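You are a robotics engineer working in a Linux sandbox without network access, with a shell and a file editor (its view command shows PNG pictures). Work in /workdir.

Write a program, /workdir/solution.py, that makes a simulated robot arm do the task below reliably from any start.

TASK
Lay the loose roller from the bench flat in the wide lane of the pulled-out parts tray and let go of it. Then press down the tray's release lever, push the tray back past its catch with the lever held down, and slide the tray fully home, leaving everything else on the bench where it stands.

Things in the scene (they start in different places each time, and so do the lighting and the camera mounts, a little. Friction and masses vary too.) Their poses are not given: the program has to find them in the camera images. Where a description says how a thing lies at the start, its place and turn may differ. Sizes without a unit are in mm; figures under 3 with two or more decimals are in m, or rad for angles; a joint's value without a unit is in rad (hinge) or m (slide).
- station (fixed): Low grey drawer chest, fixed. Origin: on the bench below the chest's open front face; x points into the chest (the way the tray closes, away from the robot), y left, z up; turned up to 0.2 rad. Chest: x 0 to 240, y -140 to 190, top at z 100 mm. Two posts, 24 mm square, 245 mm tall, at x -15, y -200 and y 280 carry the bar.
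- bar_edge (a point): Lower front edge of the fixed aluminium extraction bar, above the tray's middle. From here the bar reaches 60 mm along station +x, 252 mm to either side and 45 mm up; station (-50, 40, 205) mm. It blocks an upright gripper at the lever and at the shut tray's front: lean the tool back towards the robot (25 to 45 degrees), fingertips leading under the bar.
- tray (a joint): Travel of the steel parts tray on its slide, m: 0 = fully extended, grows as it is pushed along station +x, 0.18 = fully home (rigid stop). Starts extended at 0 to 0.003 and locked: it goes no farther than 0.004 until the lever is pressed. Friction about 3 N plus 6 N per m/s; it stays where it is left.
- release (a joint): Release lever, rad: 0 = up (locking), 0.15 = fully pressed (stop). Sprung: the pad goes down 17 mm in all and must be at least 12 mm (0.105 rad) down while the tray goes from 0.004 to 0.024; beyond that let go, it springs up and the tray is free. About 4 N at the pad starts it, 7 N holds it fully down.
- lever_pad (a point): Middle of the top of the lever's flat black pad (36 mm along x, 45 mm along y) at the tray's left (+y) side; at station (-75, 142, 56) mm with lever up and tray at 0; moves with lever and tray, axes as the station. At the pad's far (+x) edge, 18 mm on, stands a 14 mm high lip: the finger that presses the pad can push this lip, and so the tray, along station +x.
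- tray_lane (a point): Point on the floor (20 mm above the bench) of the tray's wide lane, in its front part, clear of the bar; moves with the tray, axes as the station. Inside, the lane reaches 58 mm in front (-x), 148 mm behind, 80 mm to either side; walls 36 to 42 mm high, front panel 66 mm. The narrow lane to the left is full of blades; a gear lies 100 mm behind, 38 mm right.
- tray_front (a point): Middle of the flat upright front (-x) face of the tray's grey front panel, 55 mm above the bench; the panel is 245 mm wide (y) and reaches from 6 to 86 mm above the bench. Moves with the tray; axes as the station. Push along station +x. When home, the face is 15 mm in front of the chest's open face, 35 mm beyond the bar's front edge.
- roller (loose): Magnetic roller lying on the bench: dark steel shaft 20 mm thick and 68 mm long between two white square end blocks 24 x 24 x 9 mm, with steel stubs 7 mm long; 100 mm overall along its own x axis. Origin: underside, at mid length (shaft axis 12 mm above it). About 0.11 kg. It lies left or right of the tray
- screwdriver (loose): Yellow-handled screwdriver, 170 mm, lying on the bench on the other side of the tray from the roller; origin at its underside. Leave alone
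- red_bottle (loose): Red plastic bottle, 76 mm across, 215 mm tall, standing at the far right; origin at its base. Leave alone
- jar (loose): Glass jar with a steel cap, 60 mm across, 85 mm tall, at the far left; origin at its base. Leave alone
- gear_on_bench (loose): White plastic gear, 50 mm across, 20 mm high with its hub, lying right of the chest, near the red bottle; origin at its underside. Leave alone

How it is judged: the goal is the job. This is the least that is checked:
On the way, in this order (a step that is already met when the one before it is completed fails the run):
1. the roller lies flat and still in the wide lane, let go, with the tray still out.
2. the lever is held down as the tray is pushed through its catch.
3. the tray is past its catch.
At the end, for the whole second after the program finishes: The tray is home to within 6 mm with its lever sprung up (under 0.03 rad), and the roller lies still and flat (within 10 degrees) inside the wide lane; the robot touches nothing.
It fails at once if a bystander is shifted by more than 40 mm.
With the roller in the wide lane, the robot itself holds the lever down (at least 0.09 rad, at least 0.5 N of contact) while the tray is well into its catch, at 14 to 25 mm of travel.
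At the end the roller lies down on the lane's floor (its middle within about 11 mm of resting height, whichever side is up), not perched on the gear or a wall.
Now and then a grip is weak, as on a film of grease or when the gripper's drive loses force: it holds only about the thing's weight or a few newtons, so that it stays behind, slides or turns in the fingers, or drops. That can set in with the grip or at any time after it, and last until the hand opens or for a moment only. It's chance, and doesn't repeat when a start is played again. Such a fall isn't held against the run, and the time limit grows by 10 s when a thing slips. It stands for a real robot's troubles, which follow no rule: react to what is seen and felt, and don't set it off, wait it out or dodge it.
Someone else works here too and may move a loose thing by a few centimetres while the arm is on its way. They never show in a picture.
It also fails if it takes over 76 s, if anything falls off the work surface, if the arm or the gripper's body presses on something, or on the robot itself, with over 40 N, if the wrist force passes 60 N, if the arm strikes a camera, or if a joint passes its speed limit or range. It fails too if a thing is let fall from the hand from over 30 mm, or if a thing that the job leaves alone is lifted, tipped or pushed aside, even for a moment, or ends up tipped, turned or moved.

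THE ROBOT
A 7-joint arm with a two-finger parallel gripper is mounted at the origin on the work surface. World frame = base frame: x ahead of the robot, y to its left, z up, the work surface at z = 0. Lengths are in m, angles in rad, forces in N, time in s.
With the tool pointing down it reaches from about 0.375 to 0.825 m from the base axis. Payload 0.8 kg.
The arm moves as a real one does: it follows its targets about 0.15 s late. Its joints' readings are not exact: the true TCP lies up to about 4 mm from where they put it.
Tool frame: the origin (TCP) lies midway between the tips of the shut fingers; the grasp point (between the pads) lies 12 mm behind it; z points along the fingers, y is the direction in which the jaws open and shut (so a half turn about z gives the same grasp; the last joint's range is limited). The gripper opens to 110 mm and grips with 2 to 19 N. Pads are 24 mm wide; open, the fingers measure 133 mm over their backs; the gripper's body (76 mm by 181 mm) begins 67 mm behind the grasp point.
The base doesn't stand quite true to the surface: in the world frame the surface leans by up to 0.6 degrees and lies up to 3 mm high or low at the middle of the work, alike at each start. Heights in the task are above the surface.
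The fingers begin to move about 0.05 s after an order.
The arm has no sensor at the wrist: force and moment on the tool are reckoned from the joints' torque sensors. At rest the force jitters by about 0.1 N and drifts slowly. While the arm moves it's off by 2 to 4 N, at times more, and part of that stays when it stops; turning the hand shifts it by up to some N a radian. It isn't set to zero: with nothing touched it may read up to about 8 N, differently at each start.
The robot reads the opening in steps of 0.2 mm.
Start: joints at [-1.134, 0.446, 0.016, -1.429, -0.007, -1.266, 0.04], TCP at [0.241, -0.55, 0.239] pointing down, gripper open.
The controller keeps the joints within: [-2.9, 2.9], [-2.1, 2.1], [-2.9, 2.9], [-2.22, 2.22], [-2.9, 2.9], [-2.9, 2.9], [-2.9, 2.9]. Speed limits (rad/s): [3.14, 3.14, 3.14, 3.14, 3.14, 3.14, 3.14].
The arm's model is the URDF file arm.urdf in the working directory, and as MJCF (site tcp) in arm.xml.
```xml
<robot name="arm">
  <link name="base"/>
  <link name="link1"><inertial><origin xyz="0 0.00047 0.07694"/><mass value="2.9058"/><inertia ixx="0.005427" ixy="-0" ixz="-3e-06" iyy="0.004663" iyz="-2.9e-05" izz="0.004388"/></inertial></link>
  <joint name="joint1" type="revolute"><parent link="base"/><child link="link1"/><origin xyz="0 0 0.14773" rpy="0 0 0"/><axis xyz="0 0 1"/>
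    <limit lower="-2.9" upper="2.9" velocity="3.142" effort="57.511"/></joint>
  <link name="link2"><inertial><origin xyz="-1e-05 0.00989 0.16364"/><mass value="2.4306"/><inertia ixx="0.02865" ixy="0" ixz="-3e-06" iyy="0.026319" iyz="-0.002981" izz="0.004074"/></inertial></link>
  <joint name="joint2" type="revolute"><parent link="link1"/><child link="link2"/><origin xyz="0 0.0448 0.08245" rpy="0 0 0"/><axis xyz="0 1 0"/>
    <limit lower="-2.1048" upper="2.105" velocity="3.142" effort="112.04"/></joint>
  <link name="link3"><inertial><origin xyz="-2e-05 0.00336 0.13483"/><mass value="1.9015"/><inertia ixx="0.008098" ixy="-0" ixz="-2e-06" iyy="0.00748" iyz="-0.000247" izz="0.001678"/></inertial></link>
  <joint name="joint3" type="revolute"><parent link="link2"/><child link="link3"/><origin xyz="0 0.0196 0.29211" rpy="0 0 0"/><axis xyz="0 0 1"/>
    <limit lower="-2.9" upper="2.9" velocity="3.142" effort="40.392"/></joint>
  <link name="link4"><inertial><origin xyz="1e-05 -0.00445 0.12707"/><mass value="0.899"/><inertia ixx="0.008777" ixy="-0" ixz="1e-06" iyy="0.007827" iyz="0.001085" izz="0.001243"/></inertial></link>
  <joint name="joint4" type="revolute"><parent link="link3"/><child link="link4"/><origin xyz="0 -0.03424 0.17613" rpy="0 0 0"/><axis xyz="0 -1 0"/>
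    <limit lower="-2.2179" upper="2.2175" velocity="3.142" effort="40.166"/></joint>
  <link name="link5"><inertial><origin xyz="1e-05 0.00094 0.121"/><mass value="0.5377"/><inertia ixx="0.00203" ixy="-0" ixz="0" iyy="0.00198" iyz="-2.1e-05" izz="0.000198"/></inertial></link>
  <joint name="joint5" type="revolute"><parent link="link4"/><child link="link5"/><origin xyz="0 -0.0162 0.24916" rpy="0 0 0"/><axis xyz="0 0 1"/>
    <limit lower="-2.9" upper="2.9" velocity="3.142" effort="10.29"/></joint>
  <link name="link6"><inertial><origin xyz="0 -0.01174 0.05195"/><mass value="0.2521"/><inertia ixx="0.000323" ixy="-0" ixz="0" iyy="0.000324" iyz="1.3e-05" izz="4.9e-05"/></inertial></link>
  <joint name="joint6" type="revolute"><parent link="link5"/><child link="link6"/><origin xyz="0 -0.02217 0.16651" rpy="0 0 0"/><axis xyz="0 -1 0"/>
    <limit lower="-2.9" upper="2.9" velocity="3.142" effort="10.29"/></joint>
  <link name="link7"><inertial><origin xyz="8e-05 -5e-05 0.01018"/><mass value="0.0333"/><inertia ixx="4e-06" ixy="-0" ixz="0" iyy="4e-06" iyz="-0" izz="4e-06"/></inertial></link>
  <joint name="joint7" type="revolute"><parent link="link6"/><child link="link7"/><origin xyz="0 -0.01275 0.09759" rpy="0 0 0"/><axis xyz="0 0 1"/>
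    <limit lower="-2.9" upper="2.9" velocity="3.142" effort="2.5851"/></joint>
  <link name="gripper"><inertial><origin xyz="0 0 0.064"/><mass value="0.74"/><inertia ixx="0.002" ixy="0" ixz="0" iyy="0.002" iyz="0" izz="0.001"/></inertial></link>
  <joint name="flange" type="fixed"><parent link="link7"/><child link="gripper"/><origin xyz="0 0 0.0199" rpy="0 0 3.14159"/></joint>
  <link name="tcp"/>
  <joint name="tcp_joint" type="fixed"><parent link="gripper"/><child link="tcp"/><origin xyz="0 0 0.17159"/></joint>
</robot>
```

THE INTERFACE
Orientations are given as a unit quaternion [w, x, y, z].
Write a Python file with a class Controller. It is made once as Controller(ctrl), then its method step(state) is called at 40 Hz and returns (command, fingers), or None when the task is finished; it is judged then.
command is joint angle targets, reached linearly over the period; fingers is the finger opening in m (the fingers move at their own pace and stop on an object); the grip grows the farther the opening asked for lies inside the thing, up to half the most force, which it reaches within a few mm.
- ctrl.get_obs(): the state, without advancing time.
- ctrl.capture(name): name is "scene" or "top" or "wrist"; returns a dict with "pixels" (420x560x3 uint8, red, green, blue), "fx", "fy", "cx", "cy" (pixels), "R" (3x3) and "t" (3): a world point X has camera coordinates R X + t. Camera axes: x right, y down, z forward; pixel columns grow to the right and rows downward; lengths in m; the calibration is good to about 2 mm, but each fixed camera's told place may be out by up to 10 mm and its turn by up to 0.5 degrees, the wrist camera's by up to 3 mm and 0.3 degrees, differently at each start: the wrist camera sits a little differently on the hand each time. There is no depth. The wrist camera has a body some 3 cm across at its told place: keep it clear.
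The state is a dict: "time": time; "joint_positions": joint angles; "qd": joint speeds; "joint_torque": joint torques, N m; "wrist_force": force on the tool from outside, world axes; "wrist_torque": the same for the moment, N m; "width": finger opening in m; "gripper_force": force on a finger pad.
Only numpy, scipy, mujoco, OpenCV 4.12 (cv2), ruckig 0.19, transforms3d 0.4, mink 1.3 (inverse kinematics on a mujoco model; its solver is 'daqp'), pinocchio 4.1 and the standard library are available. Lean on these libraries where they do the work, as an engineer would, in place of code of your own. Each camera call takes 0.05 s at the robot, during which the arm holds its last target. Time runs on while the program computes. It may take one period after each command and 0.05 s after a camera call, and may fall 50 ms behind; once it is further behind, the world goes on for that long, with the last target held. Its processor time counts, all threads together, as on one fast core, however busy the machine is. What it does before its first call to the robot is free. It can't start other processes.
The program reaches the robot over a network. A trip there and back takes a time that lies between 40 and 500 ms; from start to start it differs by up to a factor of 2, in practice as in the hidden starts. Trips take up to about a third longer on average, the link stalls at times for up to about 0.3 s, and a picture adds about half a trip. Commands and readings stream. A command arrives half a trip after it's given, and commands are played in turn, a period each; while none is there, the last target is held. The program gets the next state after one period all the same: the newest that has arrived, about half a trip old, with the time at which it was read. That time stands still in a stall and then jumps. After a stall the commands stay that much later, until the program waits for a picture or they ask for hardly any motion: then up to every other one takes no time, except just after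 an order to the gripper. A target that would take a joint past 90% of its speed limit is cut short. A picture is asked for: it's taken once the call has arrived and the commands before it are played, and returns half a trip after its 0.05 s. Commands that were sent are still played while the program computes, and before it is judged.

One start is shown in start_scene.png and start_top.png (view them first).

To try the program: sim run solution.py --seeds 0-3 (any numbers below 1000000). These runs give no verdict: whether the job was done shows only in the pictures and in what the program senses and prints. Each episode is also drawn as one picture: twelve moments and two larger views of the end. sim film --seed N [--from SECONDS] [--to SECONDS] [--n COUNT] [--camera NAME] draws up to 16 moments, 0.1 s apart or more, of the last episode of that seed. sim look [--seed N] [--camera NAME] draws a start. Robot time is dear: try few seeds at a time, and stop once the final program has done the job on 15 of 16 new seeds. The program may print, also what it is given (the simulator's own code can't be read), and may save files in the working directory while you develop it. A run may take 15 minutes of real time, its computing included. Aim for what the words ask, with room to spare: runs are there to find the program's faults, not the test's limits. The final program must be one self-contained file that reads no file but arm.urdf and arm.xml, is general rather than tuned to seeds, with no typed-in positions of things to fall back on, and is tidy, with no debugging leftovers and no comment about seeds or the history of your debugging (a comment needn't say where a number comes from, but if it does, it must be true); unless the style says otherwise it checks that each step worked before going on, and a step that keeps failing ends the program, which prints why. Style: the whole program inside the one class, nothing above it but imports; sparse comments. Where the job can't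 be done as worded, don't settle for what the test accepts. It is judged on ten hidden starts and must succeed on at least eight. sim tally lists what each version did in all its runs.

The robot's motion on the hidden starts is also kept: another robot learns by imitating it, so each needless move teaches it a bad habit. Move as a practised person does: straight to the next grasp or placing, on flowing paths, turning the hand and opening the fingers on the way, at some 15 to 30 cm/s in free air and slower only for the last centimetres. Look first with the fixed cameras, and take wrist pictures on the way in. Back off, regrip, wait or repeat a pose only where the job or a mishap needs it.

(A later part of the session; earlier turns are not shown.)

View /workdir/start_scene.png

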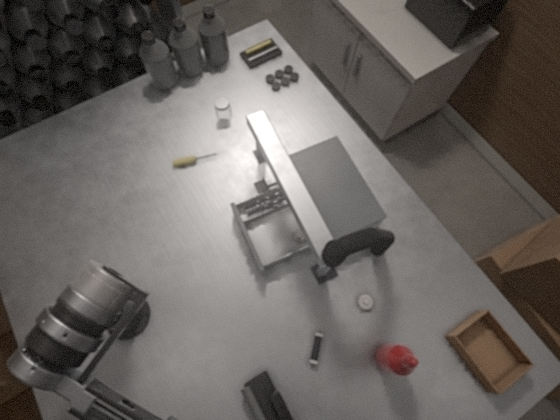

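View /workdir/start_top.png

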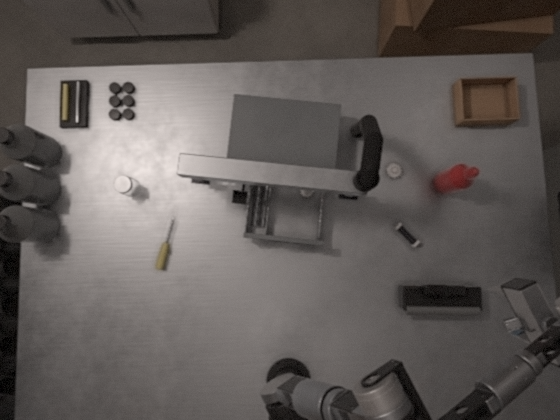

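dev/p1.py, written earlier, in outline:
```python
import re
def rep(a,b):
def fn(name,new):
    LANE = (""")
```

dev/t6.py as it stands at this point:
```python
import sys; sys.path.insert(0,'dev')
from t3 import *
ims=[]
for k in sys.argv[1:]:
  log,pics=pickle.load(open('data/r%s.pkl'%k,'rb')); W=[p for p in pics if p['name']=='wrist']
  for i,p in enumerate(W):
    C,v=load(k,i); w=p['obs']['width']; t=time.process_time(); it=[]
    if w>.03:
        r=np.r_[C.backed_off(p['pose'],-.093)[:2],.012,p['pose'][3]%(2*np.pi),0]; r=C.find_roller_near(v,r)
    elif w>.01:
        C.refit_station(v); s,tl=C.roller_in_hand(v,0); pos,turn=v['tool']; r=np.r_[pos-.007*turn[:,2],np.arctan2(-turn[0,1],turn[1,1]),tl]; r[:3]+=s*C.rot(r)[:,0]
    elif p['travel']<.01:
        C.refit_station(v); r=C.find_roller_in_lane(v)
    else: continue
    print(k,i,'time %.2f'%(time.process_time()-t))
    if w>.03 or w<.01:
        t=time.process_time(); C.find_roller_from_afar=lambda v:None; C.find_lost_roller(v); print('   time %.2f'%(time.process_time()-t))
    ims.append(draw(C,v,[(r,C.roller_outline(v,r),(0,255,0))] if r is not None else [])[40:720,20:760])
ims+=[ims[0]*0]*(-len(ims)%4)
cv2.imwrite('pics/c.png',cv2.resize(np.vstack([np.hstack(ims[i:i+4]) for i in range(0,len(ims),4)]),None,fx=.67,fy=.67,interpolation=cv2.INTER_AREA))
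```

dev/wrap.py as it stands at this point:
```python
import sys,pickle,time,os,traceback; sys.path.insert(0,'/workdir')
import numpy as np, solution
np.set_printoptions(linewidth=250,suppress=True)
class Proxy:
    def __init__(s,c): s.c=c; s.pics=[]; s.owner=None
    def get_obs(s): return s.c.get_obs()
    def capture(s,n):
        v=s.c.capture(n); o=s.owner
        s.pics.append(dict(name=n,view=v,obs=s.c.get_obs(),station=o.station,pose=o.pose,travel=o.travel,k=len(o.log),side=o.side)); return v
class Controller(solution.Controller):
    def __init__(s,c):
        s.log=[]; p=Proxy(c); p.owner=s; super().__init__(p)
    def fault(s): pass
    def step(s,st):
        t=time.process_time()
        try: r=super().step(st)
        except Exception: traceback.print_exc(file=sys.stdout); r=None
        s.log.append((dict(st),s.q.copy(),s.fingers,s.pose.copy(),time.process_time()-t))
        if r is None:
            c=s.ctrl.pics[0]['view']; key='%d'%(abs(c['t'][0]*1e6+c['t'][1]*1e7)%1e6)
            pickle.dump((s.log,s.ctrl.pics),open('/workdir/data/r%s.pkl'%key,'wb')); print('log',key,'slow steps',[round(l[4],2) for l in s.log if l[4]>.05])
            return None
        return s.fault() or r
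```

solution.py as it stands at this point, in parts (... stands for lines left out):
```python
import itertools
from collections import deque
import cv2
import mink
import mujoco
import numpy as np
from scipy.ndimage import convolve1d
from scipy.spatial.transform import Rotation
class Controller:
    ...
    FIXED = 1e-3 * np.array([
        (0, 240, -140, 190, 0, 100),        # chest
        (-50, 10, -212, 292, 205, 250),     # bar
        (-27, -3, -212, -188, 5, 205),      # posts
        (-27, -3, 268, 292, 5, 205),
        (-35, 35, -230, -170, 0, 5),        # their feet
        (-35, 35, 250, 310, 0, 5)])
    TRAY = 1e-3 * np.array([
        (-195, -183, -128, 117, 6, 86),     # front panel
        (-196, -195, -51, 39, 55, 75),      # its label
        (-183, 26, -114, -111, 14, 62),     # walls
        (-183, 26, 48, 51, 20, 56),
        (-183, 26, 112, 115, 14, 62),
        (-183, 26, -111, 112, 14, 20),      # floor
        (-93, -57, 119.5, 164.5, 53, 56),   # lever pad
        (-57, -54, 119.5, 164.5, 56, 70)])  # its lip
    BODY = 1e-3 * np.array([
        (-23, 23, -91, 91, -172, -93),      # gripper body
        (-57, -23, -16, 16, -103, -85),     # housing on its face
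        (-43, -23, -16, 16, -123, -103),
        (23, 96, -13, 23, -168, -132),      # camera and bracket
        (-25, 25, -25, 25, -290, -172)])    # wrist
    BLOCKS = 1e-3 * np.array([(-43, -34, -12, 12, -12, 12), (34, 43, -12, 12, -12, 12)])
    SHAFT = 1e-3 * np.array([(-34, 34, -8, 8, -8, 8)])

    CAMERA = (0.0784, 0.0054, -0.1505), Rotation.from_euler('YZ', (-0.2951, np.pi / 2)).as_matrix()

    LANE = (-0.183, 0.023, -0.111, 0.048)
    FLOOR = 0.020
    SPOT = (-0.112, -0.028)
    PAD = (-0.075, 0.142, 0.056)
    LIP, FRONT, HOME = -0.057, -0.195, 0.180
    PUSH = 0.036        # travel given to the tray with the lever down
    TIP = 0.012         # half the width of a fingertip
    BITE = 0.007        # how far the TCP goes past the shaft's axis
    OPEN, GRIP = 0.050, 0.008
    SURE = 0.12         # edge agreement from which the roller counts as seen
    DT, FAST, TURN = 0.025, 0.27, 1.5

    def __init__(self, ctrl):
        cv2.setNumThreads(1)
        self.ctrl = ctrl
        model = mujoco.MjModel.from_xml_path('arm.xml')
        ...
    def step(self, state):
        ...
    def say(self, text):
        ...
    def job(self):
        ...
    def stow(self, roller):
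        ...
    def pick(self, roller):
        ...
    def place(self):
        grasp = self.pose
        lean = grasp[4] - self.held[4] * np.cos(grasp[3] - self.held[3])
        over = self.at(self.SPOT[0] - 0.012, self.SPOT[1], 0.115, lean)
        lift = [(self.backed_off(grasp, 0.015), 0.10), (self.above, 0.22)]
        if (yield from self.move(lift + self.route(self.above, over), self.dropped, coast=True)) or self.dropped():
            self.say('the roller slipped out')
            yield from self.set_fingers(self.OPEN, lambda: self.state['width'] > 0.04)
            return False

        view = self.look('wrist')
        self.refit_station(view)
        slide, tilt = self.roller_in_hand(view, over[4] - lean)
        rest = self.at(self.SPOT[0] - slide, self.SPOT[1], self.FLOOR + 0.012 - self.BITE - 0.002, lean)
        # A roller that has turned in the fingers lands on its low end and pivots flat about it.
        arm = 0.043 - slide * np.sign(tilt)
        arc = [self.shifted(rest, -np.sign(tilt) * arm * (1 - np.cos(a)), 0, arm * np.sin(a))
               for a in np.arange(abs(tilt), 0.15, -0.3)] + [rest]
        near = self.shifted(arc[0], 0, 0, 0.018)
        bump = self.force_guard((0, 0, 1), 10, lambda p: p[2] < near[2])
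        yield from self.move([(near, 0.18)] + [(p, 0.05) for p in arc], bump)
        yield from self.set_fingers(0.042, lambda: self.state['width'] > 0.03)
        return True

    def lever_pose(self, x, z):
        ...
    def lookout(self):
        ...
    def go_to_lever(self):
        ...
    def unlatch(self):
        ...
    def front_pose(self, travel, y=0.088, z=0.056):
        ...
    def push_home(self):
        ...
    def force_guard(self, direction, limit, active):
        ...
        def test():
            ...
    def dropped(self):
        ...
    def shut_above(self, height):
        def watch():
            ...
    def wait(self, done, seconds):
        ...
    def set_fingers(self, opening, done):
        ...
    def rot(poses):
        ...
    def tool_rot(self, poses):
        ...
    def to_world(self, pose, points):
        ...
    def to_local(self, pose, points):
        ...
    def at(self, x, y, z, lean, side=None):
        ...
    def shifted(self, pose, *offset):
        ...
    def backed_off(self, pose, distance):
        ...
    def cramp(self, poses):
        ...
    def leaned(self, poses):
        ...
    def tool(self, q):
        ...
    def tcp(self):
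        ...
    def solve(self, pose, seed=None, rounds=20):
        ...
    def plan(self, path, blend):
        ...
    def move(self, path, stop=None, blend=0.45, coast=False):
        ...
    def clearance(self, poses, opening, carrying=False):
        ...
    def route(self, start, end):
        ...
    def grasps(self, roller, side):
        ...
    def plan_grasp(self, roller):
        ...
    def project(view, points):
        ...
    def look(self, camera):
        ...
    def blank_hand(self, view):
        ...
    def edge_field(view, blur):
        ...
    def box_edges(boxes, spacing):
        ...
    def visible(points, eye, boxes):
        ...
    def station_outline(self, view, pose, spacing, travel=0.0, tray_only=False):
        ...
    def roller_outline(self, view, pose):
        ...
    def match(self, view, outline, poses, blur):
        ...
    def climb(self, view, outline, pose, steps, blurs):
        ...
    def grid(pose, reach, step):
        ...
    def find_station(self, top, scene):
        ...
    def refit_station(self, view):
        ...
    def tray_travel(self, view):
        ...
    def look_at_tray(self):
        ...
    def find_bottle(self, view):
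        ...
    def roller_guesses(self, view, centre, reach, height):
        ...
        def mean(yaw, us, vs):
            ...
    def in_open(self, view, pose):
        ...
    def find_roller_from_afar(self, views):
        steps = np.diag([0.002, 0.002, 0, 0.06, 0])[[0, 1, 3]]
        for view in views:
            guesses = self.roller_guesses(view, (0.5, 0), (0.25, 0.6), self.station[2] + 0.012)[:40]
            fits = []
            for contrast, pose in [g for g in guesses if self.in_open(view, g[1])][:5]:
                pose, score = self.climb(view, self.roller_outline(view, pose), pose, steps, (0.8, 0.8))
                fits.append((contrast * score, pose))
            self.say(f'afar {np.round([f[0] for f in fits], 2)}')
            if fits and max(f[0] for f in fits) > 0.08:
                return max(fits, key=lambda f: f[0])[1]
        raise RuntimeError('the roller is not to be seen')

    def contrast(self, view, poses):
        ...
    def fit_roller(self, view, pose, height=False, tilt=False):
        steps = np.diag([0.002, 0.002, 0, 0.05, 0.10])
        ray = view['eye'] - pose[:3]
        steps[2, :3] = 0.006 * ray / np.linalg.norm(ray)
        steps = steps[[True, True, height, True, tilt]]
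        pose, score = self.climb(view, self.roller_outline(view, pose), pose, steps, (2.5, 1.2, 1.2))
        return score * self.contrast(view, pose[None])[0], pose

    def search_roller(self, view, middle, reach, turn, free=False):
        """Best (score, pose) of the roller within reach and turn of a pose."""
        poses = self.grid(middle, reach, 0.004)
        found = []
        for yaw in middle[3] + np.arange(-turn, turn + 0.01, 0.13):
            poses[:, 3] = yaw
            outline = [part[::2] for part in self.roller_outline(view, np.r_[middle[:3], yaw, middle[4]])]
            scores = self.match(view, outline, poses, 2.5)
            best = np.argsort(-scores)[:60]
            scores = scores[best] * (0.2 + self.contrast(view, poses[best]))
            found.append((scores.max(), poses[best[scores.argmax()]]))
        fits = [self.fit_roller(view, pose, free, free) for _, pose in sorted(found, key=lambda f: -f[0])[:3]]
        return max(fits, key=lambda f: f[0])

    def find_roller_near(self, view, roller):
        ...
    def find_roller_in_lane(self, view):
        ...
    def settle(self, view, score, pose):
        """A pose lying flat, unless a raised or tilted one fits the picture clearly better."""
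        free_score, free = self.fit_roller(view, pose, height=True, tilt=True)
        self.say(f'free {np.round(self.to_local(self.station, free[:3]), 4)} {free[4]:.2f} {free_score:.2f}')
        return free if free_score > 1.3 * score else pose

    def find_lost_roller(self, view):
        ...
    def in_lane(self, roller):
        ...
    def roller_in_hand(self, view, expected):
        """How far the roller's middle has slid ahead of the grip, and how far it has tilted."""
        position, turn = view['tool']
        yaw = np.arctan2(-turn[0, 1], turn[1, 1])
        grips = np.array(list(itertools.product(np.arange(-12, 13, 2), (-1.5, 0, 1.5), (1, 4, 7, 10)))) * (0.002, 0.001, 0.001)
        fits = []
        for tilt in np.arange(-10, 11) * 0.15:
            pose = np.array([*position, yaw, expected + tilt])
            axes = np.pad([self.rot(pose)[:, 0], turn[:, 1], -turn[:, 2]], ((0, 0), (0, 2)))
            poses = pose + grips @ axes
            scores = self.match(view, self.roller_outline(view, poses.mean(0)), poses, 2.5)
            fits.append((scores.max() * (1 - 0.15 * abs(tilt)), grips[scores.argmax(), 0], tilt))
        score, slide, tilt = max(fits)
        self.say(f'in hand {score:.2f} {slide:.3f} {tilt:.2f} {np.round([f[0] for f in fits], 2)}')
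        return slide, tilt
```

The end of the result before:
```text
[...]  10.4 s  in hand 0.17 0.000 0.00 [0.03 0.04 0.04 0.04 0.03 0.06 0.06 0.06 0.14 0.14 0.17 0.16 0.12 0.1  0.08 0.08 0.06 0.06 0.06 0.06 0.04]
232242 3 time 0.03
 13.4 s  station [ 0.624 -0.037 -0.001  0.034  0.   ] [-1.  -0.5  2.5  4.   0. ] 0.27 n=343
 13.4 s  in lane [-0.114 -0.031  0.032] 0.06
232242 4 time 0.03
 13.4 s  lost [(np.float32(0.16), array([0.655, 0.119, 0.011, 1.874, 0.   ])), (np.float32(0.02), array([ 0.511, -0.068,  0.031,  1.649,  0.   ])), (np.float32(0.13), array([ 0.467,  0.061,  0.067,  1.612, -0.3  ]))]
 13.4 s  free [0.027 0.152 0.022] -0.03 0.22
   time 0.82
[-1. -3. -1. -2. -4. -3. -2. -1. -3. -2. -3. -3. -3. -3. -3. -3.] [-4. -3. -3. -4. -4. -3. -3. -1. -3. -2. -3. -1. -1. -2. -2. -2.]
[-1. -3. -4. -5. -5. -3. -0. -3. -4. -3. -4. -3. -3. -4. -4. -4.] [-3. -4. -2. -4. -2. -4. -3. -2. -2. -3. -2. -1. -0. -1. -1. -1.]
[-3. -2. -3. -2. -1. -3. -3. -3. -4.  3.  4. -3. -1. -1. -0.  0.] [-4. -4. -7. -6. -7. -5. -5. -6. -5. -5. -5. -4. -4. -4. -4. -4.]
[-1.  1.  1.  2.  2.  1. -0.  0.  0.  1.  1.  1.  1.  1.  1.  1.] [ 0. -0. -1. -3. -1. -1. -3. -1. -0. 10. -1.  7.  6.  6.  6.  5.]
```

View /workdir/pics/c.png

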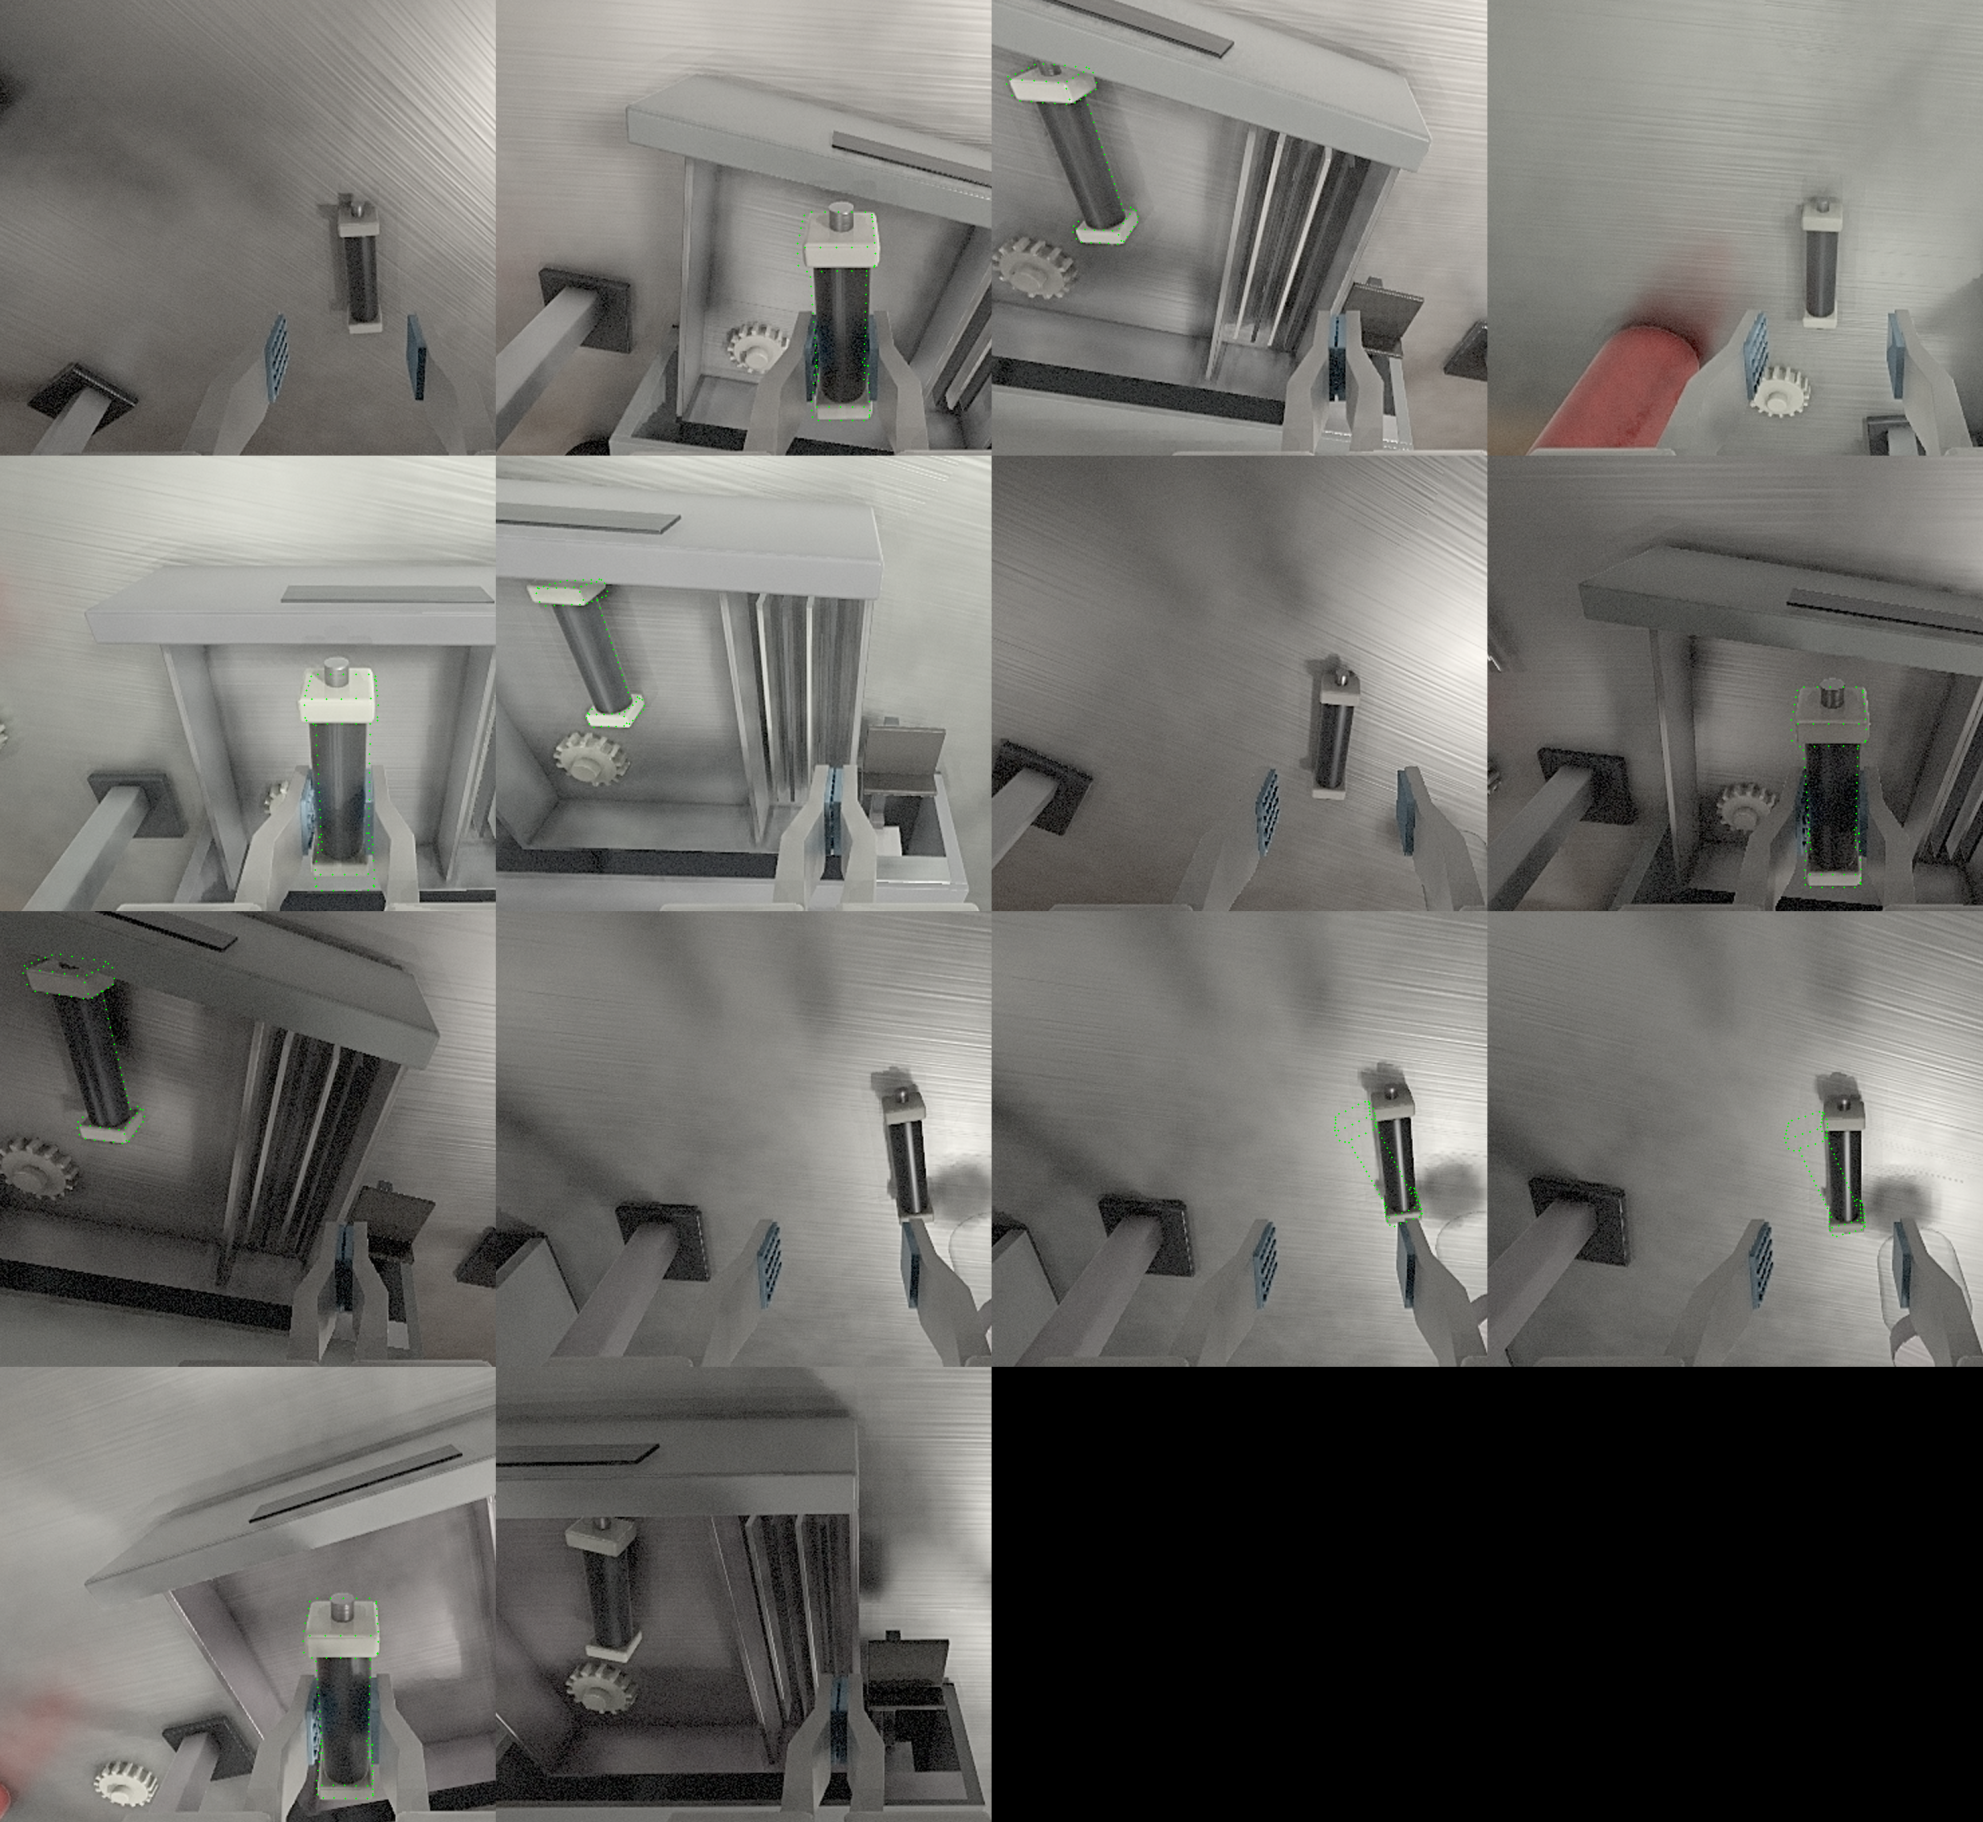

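```bash
cd /workdir; cat > dev/p8.py <<'E'
import sys; sys.path.insert(0,'dev')
import p1; from p1 import rep,fn
rep("poses[best[scores.argmax()]]))","poses[best[scores.argmax()]].copy()))")
rep("(-34, 34, -8, 8, -8, 8)","(-34, 34, -7, 7, -7, 7)")
rep("SPOT = (-0.112, -0.028)","SPOT = (-0.105, -0.026)")
rep("self.SPOT[0] - 0.012,","self.SPOT[0] - 0.019,")
rep("self.grid(middle, reach, 0.004)","self.grid(middle, reach, 0.0045)")
rep("""        pose, score = self.climb(view, self.roller_outline(view, pose), pose, steps, (2.5, 1.2, 1.2))
        return score * self.contrast(view, pose[None])[0], pose
""","""        points, tangents = self.roller_outline(view, pose)
        seen = self.visible(self.to_local(self.station, self.to_world(pose, points)),
                            self.to_local(self.station, view['eye']), np.vstack([self.FIXED, self.TRAY[:5]]))
        pose, score = self.climb(view, (points[seen], tangents[seen]), pose, steps, (2.5, 1.2, 1.2))
        return score * seen.mean() * self.contrast(view, pose[None])[0], pose
""")
rep("""        return free if free_score > 1.3 * score else pose
""","""        sunk = free[2] - 0.04 * abs(np.sin(free[4])) < pose[2] - 0.006
        return free if free_score > 1.3 * score and not sunk else pose
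""")
open('solution.py','w').write(p1.s)
E
python dev/p8.py; python dev/t6.py 494996 455203 459364 232242 | grep -v "station\|in hand" | sed 's/np.float..//g; s/array//g' | cut -c1-220
```

```text
  4.5 s  roller [0.438 0.31  0.009 0.778 0.   ] local [-0.272  0.321  0.009] 0.36
494996 0 time 0.04
  4.5 s  lost [((0.36), ([0.437, 0.308, 0.012, 0.774, 0.   ])), ((0.0), ([ 0.466, -0.151,  0.032, -1.571,  0.   ])), ((0.01), ([ 0.483,  0.092,  0.06 , -0.581,  0.2  ]))]
  4.5 s  free [-0.267  0.328 -0.002] 0.10 0.41
   time 0.80
494996 1 time 0.04
 11.8 s  in lane [-0.113 -0.031  0.032] 0.38
 11.8 s  free [-0.11  -0.033  0.029] 0.05 0.42
494996 2 time 0.04
 11.8 s  lost [((0.19), ([ 0.541,  0.044,  0.011, -0.233,  0.   ])), ((0.39), ([ 0.529, -0.063,  0.031,  0.047,  0.   ])), ((0.32), ([ 0.592,  0.031,  0.043, -0.178,  0.05 ]))]
 11.8 s  free [-0.11  -0.033  0.027] 0.05 0.42
   time 0.77
  2.7 s  roller [ 0.509 -0.292  0.008  0.035  0.   ] local [-0.204 -0.255  0.008] 0.38
455203 0 time 0.04
  2.7 s  lost [((0.37), ([ 0.507, -0.292,  0.012,  0.039,  0.   ])), ((0.04), ([ 0.587, -0.109,  0.032,  0.299,  0.   ])), ((0.06), ([ 0.574, -0.115,  0.039,  0.249,  0.025]))]
  2.7 s  free [-0.2   -0.256  0.003] 0.05 0.40
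   time 0.77
455203 1 time 0.04
  9.6 s  in lane [-0.117 -0.032  0.032] 0.34
  9.6 s  free [-0.107 -0.041  0.019] 0.10 0.40
455203 2 time 0.04
  9.6 s  lost [((0.16), ([0.538, 0.041, 0.012, 0.177, 0.   ])), ((0.34), ([ 0.559, -0.061,  0.032,  0.164,  0.   ])), ((0.26), ([0.518, 0.041, 0.058, 0.169, 0.075]))]
  9.6 s  free [-0.107 -0.041  0.019] 0.10 0.39
   time 0.76
  4.7 s  roller [0.566 0.361 0.008 0.359 0.   ] local [-0.17   0.431  0.008] 0.34
459364 0 time 0.04
  4.7 s  lost [((0.35), ([0.564, 0.359, 0.012, 0.347, 0.   ])), ((0.0), ([ 0.489, -0.188,  0.032, -1.571,  0.   ])), ((0.0), ([ 0.42 , -0.205,  0.062, -1.571,  0.   ]))]
  4.7 s  free [-0.164  0.435 -0.001] 0.10 0.39
   time 0.76
459364 1 time 0.03
 12.3 s  in lane [-0.117 -0.028  0.032] 0.32
 12.3 s  free [-0.113 -0.031  0.026] 0.05 0.36
459364 2 time 0.04
 12.3 s  lost [((0.26), ([ 0.566, -0.114,  0.01 , -0.031,  0.   ])), ((0.32), ([ 0.549, -0.101,  0.03 , -0.026,  0.   ])), ((0.25), ([ 0.547,  0.003,  0.043, -0.151,  0.   ]))]
 12.3 s  free [-0.112 -0.032  0.025] 0.08 0.36
   time 0.74
  4.7 s  roller [0.515 0.41  0.007 0.282 0.   ] local [-0.092  0.457  0.007] 0.40
232242 0 time 0.04
  4.7 s  lost [((0.41), ([0.513, 0.409, 0.012, 0.287, 0.   ])), ((0.0), ([ 0.455, -0.157,  0.032, -1.571,  0.   ])), ((0.11), ([0.589, 0.12 , 0.048, 0.824, 0.   ]))]
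  4.7 s  free [-0.09   0.457  0.006] 0.05 0.41
   time 0.78
  4.9 s  roller [0.515 0.41  0.007 0.294 0.   ] local [-0.092  0.457  0.007] 0.44
232242 1 time 0.03
  4.9 s  lost [((0.44), ([0.513, 0.409, 0.012, 0.294, 0.   ])), ((0.0), ([ 0.455, -0.157,  0.032, -1.571,  0.   ])), ((0.07), ([ 0.571,  0.134,  0.058,  0.829, -0.3  ]))]
  4.9 s  free [-0.09   0.457  0.006] 0.05 0.43
   time 0.79
  5.7 s  roller [0.515 0.41  0.008 0.284 0.   ] local [-0.092  0.457  0.008] 0.45
232242 2 time 0.04
  5.7 s  lost [((0.45), ([0.512, 0.409, 0.012, 0.279, 0.   ])), ((0.0), ([ 0.455, -0.157,  0.032, -1.571,  0.   ])), ((0.0), ([ 0.375, -0.175,  0.062, -1.571,  0.   ]))]
  5.7 s  free [-0.089  0.458  0.004] 0.05 0.45
   time 0.76
232242 3 time 0.03
 13.4 s  in lane [-0.113 -0.026  0.032] 0.35
 13.4 s  free [-0.105 -0.035  0.021] 0.08 0.40
232242 4 time 0.04
 13.4 s  lost [((0.2), ([0.501, 0.03 , 0.011, 0.002, 0.   ])), ((0.35), ([ 0.512, -0.067,  0.031, -0.276,  0.   ])), ((0.21), ([0.476, 0.037, 0.068, 0.052, 0.025]))]
 13.4 s  free [-0.107 -0.033  0.024] 0.05 0.40
   time 0.72
```

```bash
cd /workdir; cat > dev/p9.py <<'E'
import sys; sys.path.insert(0,'dev')
import p1; from p1 import rep,fn
rep("""        return score * seen.mean() * self.contrast(view, pose[None])[0], pose
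""","""        # Blades and walls mimic the shaft's long edges, so the blocks' cross edges must agree too.
        across = seen & (tangents[:, 0] == 0)
        score = min(score, self.match(view, (points[across], tangents[across]), pose[None], 1.2)[0])
        return score * seen.mean() * self.contrast(view, pose[None])[0], pose
""")
rep("BLOCKS = 1e-3 * np.array([(-43, -34, -12, 12, -12, 12), (34, 43, -12, 12, -12, 12)])","BLOCKS = 1e-3 * np.array([(-42.5, -34, -11.6, 11.6, -11.6, 11.6), (34, 42.5, -11.6, 11.6, -11.6, 11.6)])")
open('solution.py','w').write(p1.s)
E
python dev/p9.py; python dev/t6.py 494996 455203 459364 232242 | grep -v "station\|time" | sed 's/np.float..//g; s/array//g' | cut -c1-220
```

```text
  4.5 s  roller [0.438 0.309 0.011 0.786 0.   ] local [-0.272  0.32   0.011] 0.34
  4.5 s  lost [((0.35), ([0.437, 0.308, 0.012, 0.789, 0.   ])), ((0.0), ([ 0.466, -0.151,  0.032, -1.571,  0.   ])), ((0.0), ([ 0.476,  0.097,  0.07 , -0.581,  0.2  ]))]
  4.5 s  free [-0.268  0.326  0.002] 0.08 0.36
  8.8 s  in hand 0.20 -0.008 0.00 [0.06 0.05 0.02 0.01 0.   0.03 0.03 0.09 0.12 0.12 0.2  0.16 0.13 0.11 0.09 0.07 0.09 0.09 0.1  0.09 0.07]
 11.8 s  in lane [-0.113 -0.031  0.032] 0.40
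 11.8 s  free [-0.111 -0.032  0.03 ] 0.05 0.42
 11.8 s  lost [((0.14), ([ 0.541,  0.044,  0.011, -0.246,  0.   ])), ((0.4), ([ 0.529, -0.063,  0.031,  0.047,  0.   ])), ((0.15), ([ 0.585,  0.032,  0.049, -0.178,  0.025]))]
 11.8 s  free [-0.111 -0.032  0.03 ] 0.05 0.42
  2.7 s  roller [ 0.508 -0.292  0.011  0.035  0.   ] local [-0.206 -0.255  0.011] 0.32
  2.7 s  lost [((0.32), ([ 0.507, -0.292,  0.012,  0.032,  0.   ])), ((0.04), ([ 0.588, -0.108,  0.032,  0.312,  0.   ])), ((0.06), ([ 0.573, -0.116,  0.041,  0.249,  0.025]))]
  2.7 s  free [-0.203 -0.255  0.008] 0.03 0.33
  6.6 s  in hand 0.15 -0.008 0.00 [ 0.06  0.08  0.08  0.02 -0.   -0.01 -0.01  0.07  0.1   0.09  0.15  0.13  0.09  0.09  0.07  0.07  0.07  0.08  0.07  0.07  0.06]
  9.6 s  in lane [-0.116 -0.032  0.032] 0.36
  9.6 s  free [-0.112 -0.037  0.025] 0.05 0.41
  9.6 s  lost [((0.07), ([0.537, 0.041, 0.012, 0.177, 0.   ])), ((0.36), ([ 0.559, -0.061,  0.032,  0.174,  0.   ])), ((0.16), ([ 0.567,  0.098,  0.075, -1.398, -0.075]))]
  9.6 s  free [-0.112 -0.036  0.025] 0.05 0.40
  4.7 s  roller [0.565 0.36  0.011 0.359 0.   ] local [-0.171  0.43   0.011] 0.34
  4.7 s  lost [((0.35), ([0.564, 0.359, 0.012, 0.362, 0.   ])), ((0.0), ([ 0.489, -0.188,  0.032, -1.571,  0.   ])), ((0.0), ([ 0.42 , -0.205,  0.062, -1.571,  0.   ]))]
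  4.7 s  free [-0.166  0.434  0.002] 0.08 0.36
  9.3 s  in hand 0.16 0.000 0.00 [0.04 0.03 0.04 0.05 0.03 0.04 0.04 0.04 0.11 0.11 0.16 0.11 0.08 0.07 0.06 0.05 0.06 0.06 0.05 0.04 0.03]
 12.3 s  in lane [-0.116 -0.028  0.032] 0.36
 12.3 s  free [-0.114 -0.03   0.029] 0.05 0.38
 12.3 s  lost [((0.14), ([ 0.56 ,  0.003,  0.01 , -0.226,  0.   ])), ((0.35), ([ 0.55 , -0.101,  0.03 , -0.018,  0.   ])), ((0.16), ([ 0.548,  0.003,  0.042, -0.146,  0.   ]))]
 12.3 s  free [-0.114 -0.03   0.029] 0.05 0.38
  4.7 s  roller [0.513 0.409 0.011 0.294 0.   ] local [-0.094  0.456  0.011] 0.36
  4.7 s  lost [((0.38), ([0.513, 0.409, 0.012, 0.294, 0.   ])), ((0.0), ([ 0.455, -0.157,  0.032, -1.571,  0.   ])), ((0.1), ([ 0.589,  0.121,  0.052,  0.847, -0.025]))]
  4.7 s  free [-0.093  0.457  0.009] 0.03 0.36
  4.9 s  roller [0.512 0.409 0.012 0.294 0.   ] local [-0.095  0.456  0.012] 0.39
  4.9 s  lost [((0.41), ([0.513, 0.409, 0.012, 0.294, 0.   ])), ((0.0), ([ 0.455, -0.157,  0.032, -1.571,  0.   ])), ((0.07), ([ 0.563,  0.142,  0.065,  0.829, -0.3  ]))]
  4.9 s  free [-0.096  0.456  0.012] -0.03 0.39
  5.7 s  roller [0.512 0.409 0.012 0.282 0.   ] local [-0.095  0.456  0.012] 0.41
  5.7 s  lost [((0.42), ([0.512, 0.409, 0.012, 0.282, 0.   ])), ((0.0), ([ 0.455, -0.157,  0.032, -1.571,  0.   ])), ((0.0), ([ 0.375, -0.175,  0.062, -1.571,  0.   ]))]
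  5.7 s  free [-0.093  0.457  0.011] 0.03 0.41
 10.4 s  in hand 0.17 0.000 0.00 [0.03 0.04 0.04 0.04 0.03 0.04 0.06 0.06 0.15 0.13 0.17 0.15 0.11 0.1  0.08 0.09 0.07 0.06 0.06 0.05 0.04]
 13.4 s  in lane [-0.113 -0.026  0.032] 0.39
 13.4 s  free [-0.11  -0.029  0.029] 0.03 0.40
 13.4 s  lost [((0.08), ([ 0.617,  0.114,  0.011, -1.546,  0.   ])), ((0.4), ([ 0.512, -0.067,  0.031, -0.273,  0.   ])), ((0.2), ([ 0.609,  0.104,  0.047, -1.273,  0.025]))]
 13.4 s  free [-0.108 -0.032  0.026] 0.05 0.41
```

```bash
cd /workdir; sed -i 's/SURE = 0.12 /SURE = 0.20 /; /self.say(f.{np.round(fits, 3).T}.)/d' solution.py; sed -i "s/ {np.round(\[f\[0\] for f in fits\], 2)}')$/ {np.round([f[0] for f in fits], 2)[::3]}')/" solution.py; sim run dev/wrap.py --seeds 4-9 | sed 's/np.float..//g; s/array//g; s/(forces smoothed.*limit)//' | cut -c1-200
```

```text
seed 4: ran (17.77 s, 0.19 s of it while the program computed)
  peaks : {'wrist_N': 19.77, 'joint_speed': 0.47}
  printed:
      0.3 s  afar [0.21 0.02]
      2.6 s  roller [ 0.5048 -0.2384  0.0071  0.167   0.    ] local [-0.1384 -0.2283  0.0071] 0.35
      6.7 s  station [ 0.6889 -0.035  -0.002  -0.161   0.    ] [10.  1. -2.  4.  0.] 0.24 n=433
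      6.7 s  in hand 0.16 0.000 0.00 [0.04 0.05 0.03 0.11 0.1  0.06 0.05]
      9.6 s  station [ 0.6909 -0.0345 -0.0035 -0.159   0.    ] [ 2.   0.5 -1.5  2.   0. ] 0.21 n=298
      9.6 s  in lane [-0.1074 -0.0269  0.032 ] 0.40
      9.6 s  free [-0.1041 -0.0291  0.0275] 0.05 0.42
      9.6 s  the roller lies in the lane
     11.1 s  lever stop felt True 1.9
     12.1 s  the tray is past its catch
     15.8 s  home stop felt True -2.3
     16.4 s  the tray is at 178 mm
     16.4 s  done
    log 616873 slow steps [0.22, 0.05]
seed 5: stopped at 3.68 s: the force at the wrist passed 60 N (3.68 s, 0.19 s of it while the program computed)
  peaks : {'wrist_N': 61.0, 'joint_speed': 0.48}
  printed:
      0.2 s  afar [0.17 0.02]
      2.5 s  roller [ 0.4958 -0.2435 -0.0139  0.157   0.    ] local [-0.1184 -0.3519 -0.0139] 0.31
      3.6 s  the fingers came down on something
seed 6: ran (18.15 s, 0.24 s of it while the program computed)
  peaks : {'wrist_N': 25.63, 'joint_speed': 0.48}
  printed:
      0.3 s  afar [0.17 0.01]
      3.2 s  roller [ 0.3842 -0.2629  0.0107 -0.5536  0.    ] local [-0.2699 -0.135   0.0107] 0.34
      6.9 s  station [ 0.6626 -0.1386  0.001  -0.0471  0.    ] [ 3.  1.  1. -4.  0.] 0.26 n=402
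      6.9 s  in hand 0.21 0.000 0.00 [ 0.04 -0.01  0.03  0.14  0.13  0.08  0.07]
      9.9 s  station [ 0.6631 -0.1376 -0.0005 -0.0431  0.    ] [ 0.5  1.  -1.5  4.   0. ] 0.22 n=323
      9.9 s  in lane [-0.104 -0.026  0.032] 0.38
      9.9 s  free [-0.1012 -0.028   0.0288] 0.05 0.39
      9.9 s  the roller lies in the lane
     11.5 s  lever stop felt True -2.0
     12.5 s  the tray is past its catch
     16.1 s  home stop felt True -3.3
     16.8 s  the tray is at 177 mm
     16.8 s  done
    log 595856 slow steps [0.22, 0.05]
seed 7: ran (18.02 s, 0.19 s of it while the program computed)
  peaks : {'wrist_N': 23.74, 'joint_speed': 0.48}
  printed:
      0.3 s  afar [0.2  0.02]
      2.5 s  roller [ 0.4542 -0.2572  0.0133  0.1795  0.    ] local [-0.1554 -0.2297  0.0133] 0.36
      6.3 s  station [ 0.6385 -0.0441 -0.0005 -0.1041  0.    ] [ 5.   1.5 -0.5  4.   0. ] 0.30 n=429
      6.3 s  in hand 0.18 0.000 0.00 [0.05 0.   0.01 0.11 0.09 0.06 0.05]
      9.3 s  station [ 0.639  -0.0431 -0.001  -0.1061  0.    ] [ 0.5  1.  -0.5 -2.   0. ] 0.27 n=299
      9.3 s  in lane [-0.1012 -0.0286  0.032 ] 0.37
      9.3 s  free [-0.0982 -0.0303  0.0287] 0.05 0.39
      9.3 s  the roller lies in the lane
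     10.9 s  lever stop felt True -1.0
     12.2 s  the tray is past its catch
     16.0 s  home stop felt True -1.5
     16.7 s  the tray is at 178 mm
     16.7 s  done
    log 521849 slow steps [0.21]
seed 8: ran (18.35 s, 0.25 s of it while the program computed)
  peaks : {'wrist_N': 20.91, 'joint_speed': 0.48}; upsets: ['roller was moved 16 mm at 2.2 s']
  printed:
      0.3 s  afar [0.22 0.04]
      3.1 s  roller [ 0.5175 -0.2134  0.0083 -0.132   0.    ] local [-0.1502 -0.2392  0.0083] 0.29
      6.9 s  station [ 0.6362  0.0509 -0.0005  0.1148  0.    ] [-2.   9.  -0.5 -4.   0. ] 0.25 n=414
      6.9 s  in hand 0.13 0.020 -0.30 [0.02 0.   0.03 0.12 0.1  0.09 0.06]
     10.1 s  station [ 0.6368  0.0519 -0.002   0.1208  0.    ] [ 0.5  1.  -1.5  6.   0. ] 0.23 n=305
     10.1 s  in lane [-0.1283 -0.0272  0.032 ] 0.26
     10.1 s  free [-0.1218 -0.0319  0.0226] 0.10 0.29
     10.1 s  the roller lies in the lane
     11.7 s  lever stop felt True -0.7
     12.7 s  the tray is past its catch
     16.3 s  home stop felt True -3.8
     17.0 s  the tray is at 176 mm
     17.0 s  done
    log 458984 slow steps [0.22, 0.06]
seed 9: ran (23.92 s, 1.01 s of it while the program computed)
  peaks : {'wrist_N': 23.86, 'joint_speed': 0.47}; upsets: ['roller was moved 22 mm at 3.7 s']
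  printed:
      0.2 s  afar [0.22 0.  ]
      4.3 s  roller [ 0.5096  0.2498  0.0067 -0.3516  0.    ] local [-0.0388  0.3986  0.0067] 0.31
      5.7 s  no hold on the shaft: opening 50 mm
      6.9 s  station [ 0.5914 -0.1414 -0.002   0.1217  0.    ] [-2.   0.5 -2.   8.   0. ] 0.12 n=125
      6.9 s  in lane [-0.1498 -0.0616  0.032 ] 0.00
      6.9 s  lost [((0.28), ([ 0.507,  0.25 ,  0.012, -0.353,  0.   ])), ((0.0), ([ 0.571, -0.109,  0.032, -1.391,  0.   ])), ((0.12), ([ 0.558, -0.027,  0.036, -1.403,  0.025]))]
      6.9 s  free [-0.0359  0.3968  0.0045] 0.08 0.27
      8.3 s  roller [ 0.5088  0.2497  0.0083 -0.3483  0.    ] local [-0.0396  0.3987  0.0083] 0.27
     12.9 s  station [ 0.5929 -0.1434 -0.004   0.1057  0.    ] [-0.5 -1.5 -4.  -8.   0. ] 0.22 n=367
     12.9 s  in hand 0.17 0.004 0.00 [0.03 0.04 0.04 0.12 0.09 0.07 0.04]
     15.8 s  station [ 0.5934 -0.1424 -0.002   0.1177  0.    ] [ 0.5  1.   2.  12.   0. ] 0.23 n=380
     15.8 s  in lane [-0.1102 -0.0234  0.032 ] 0.40
     15.8 s  free [-0.1063 -0.0289  0.0257] 0.05 0.43
     15.8 s  the roller lies in the lane
     17.3 s  lever stop felt True -1.6
     18.2 s  the tray is past its catch
     21.9 s  home stop felt True -1.9
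     22.6 s  the tray is at 176 mm
     22.6 s  done
    log 689361 slow steps [0.23, 0.81]
seed 4 drawn, picture: /workdir/pics/film_25_4.png
seed 5 drawn, picture: /workdir/pics/film_25_5.png
seed 6 drawn, picture: /workdir/pics/film_25_6.png
seed 7 drawn, picture: /workdir/pics/film_25_7.png
seed 8 drawn, picture: /workdir/pics/film_25_8.png
seed 9 drawn, picture: /workdir/pics/film_25_9.png
6 run
```

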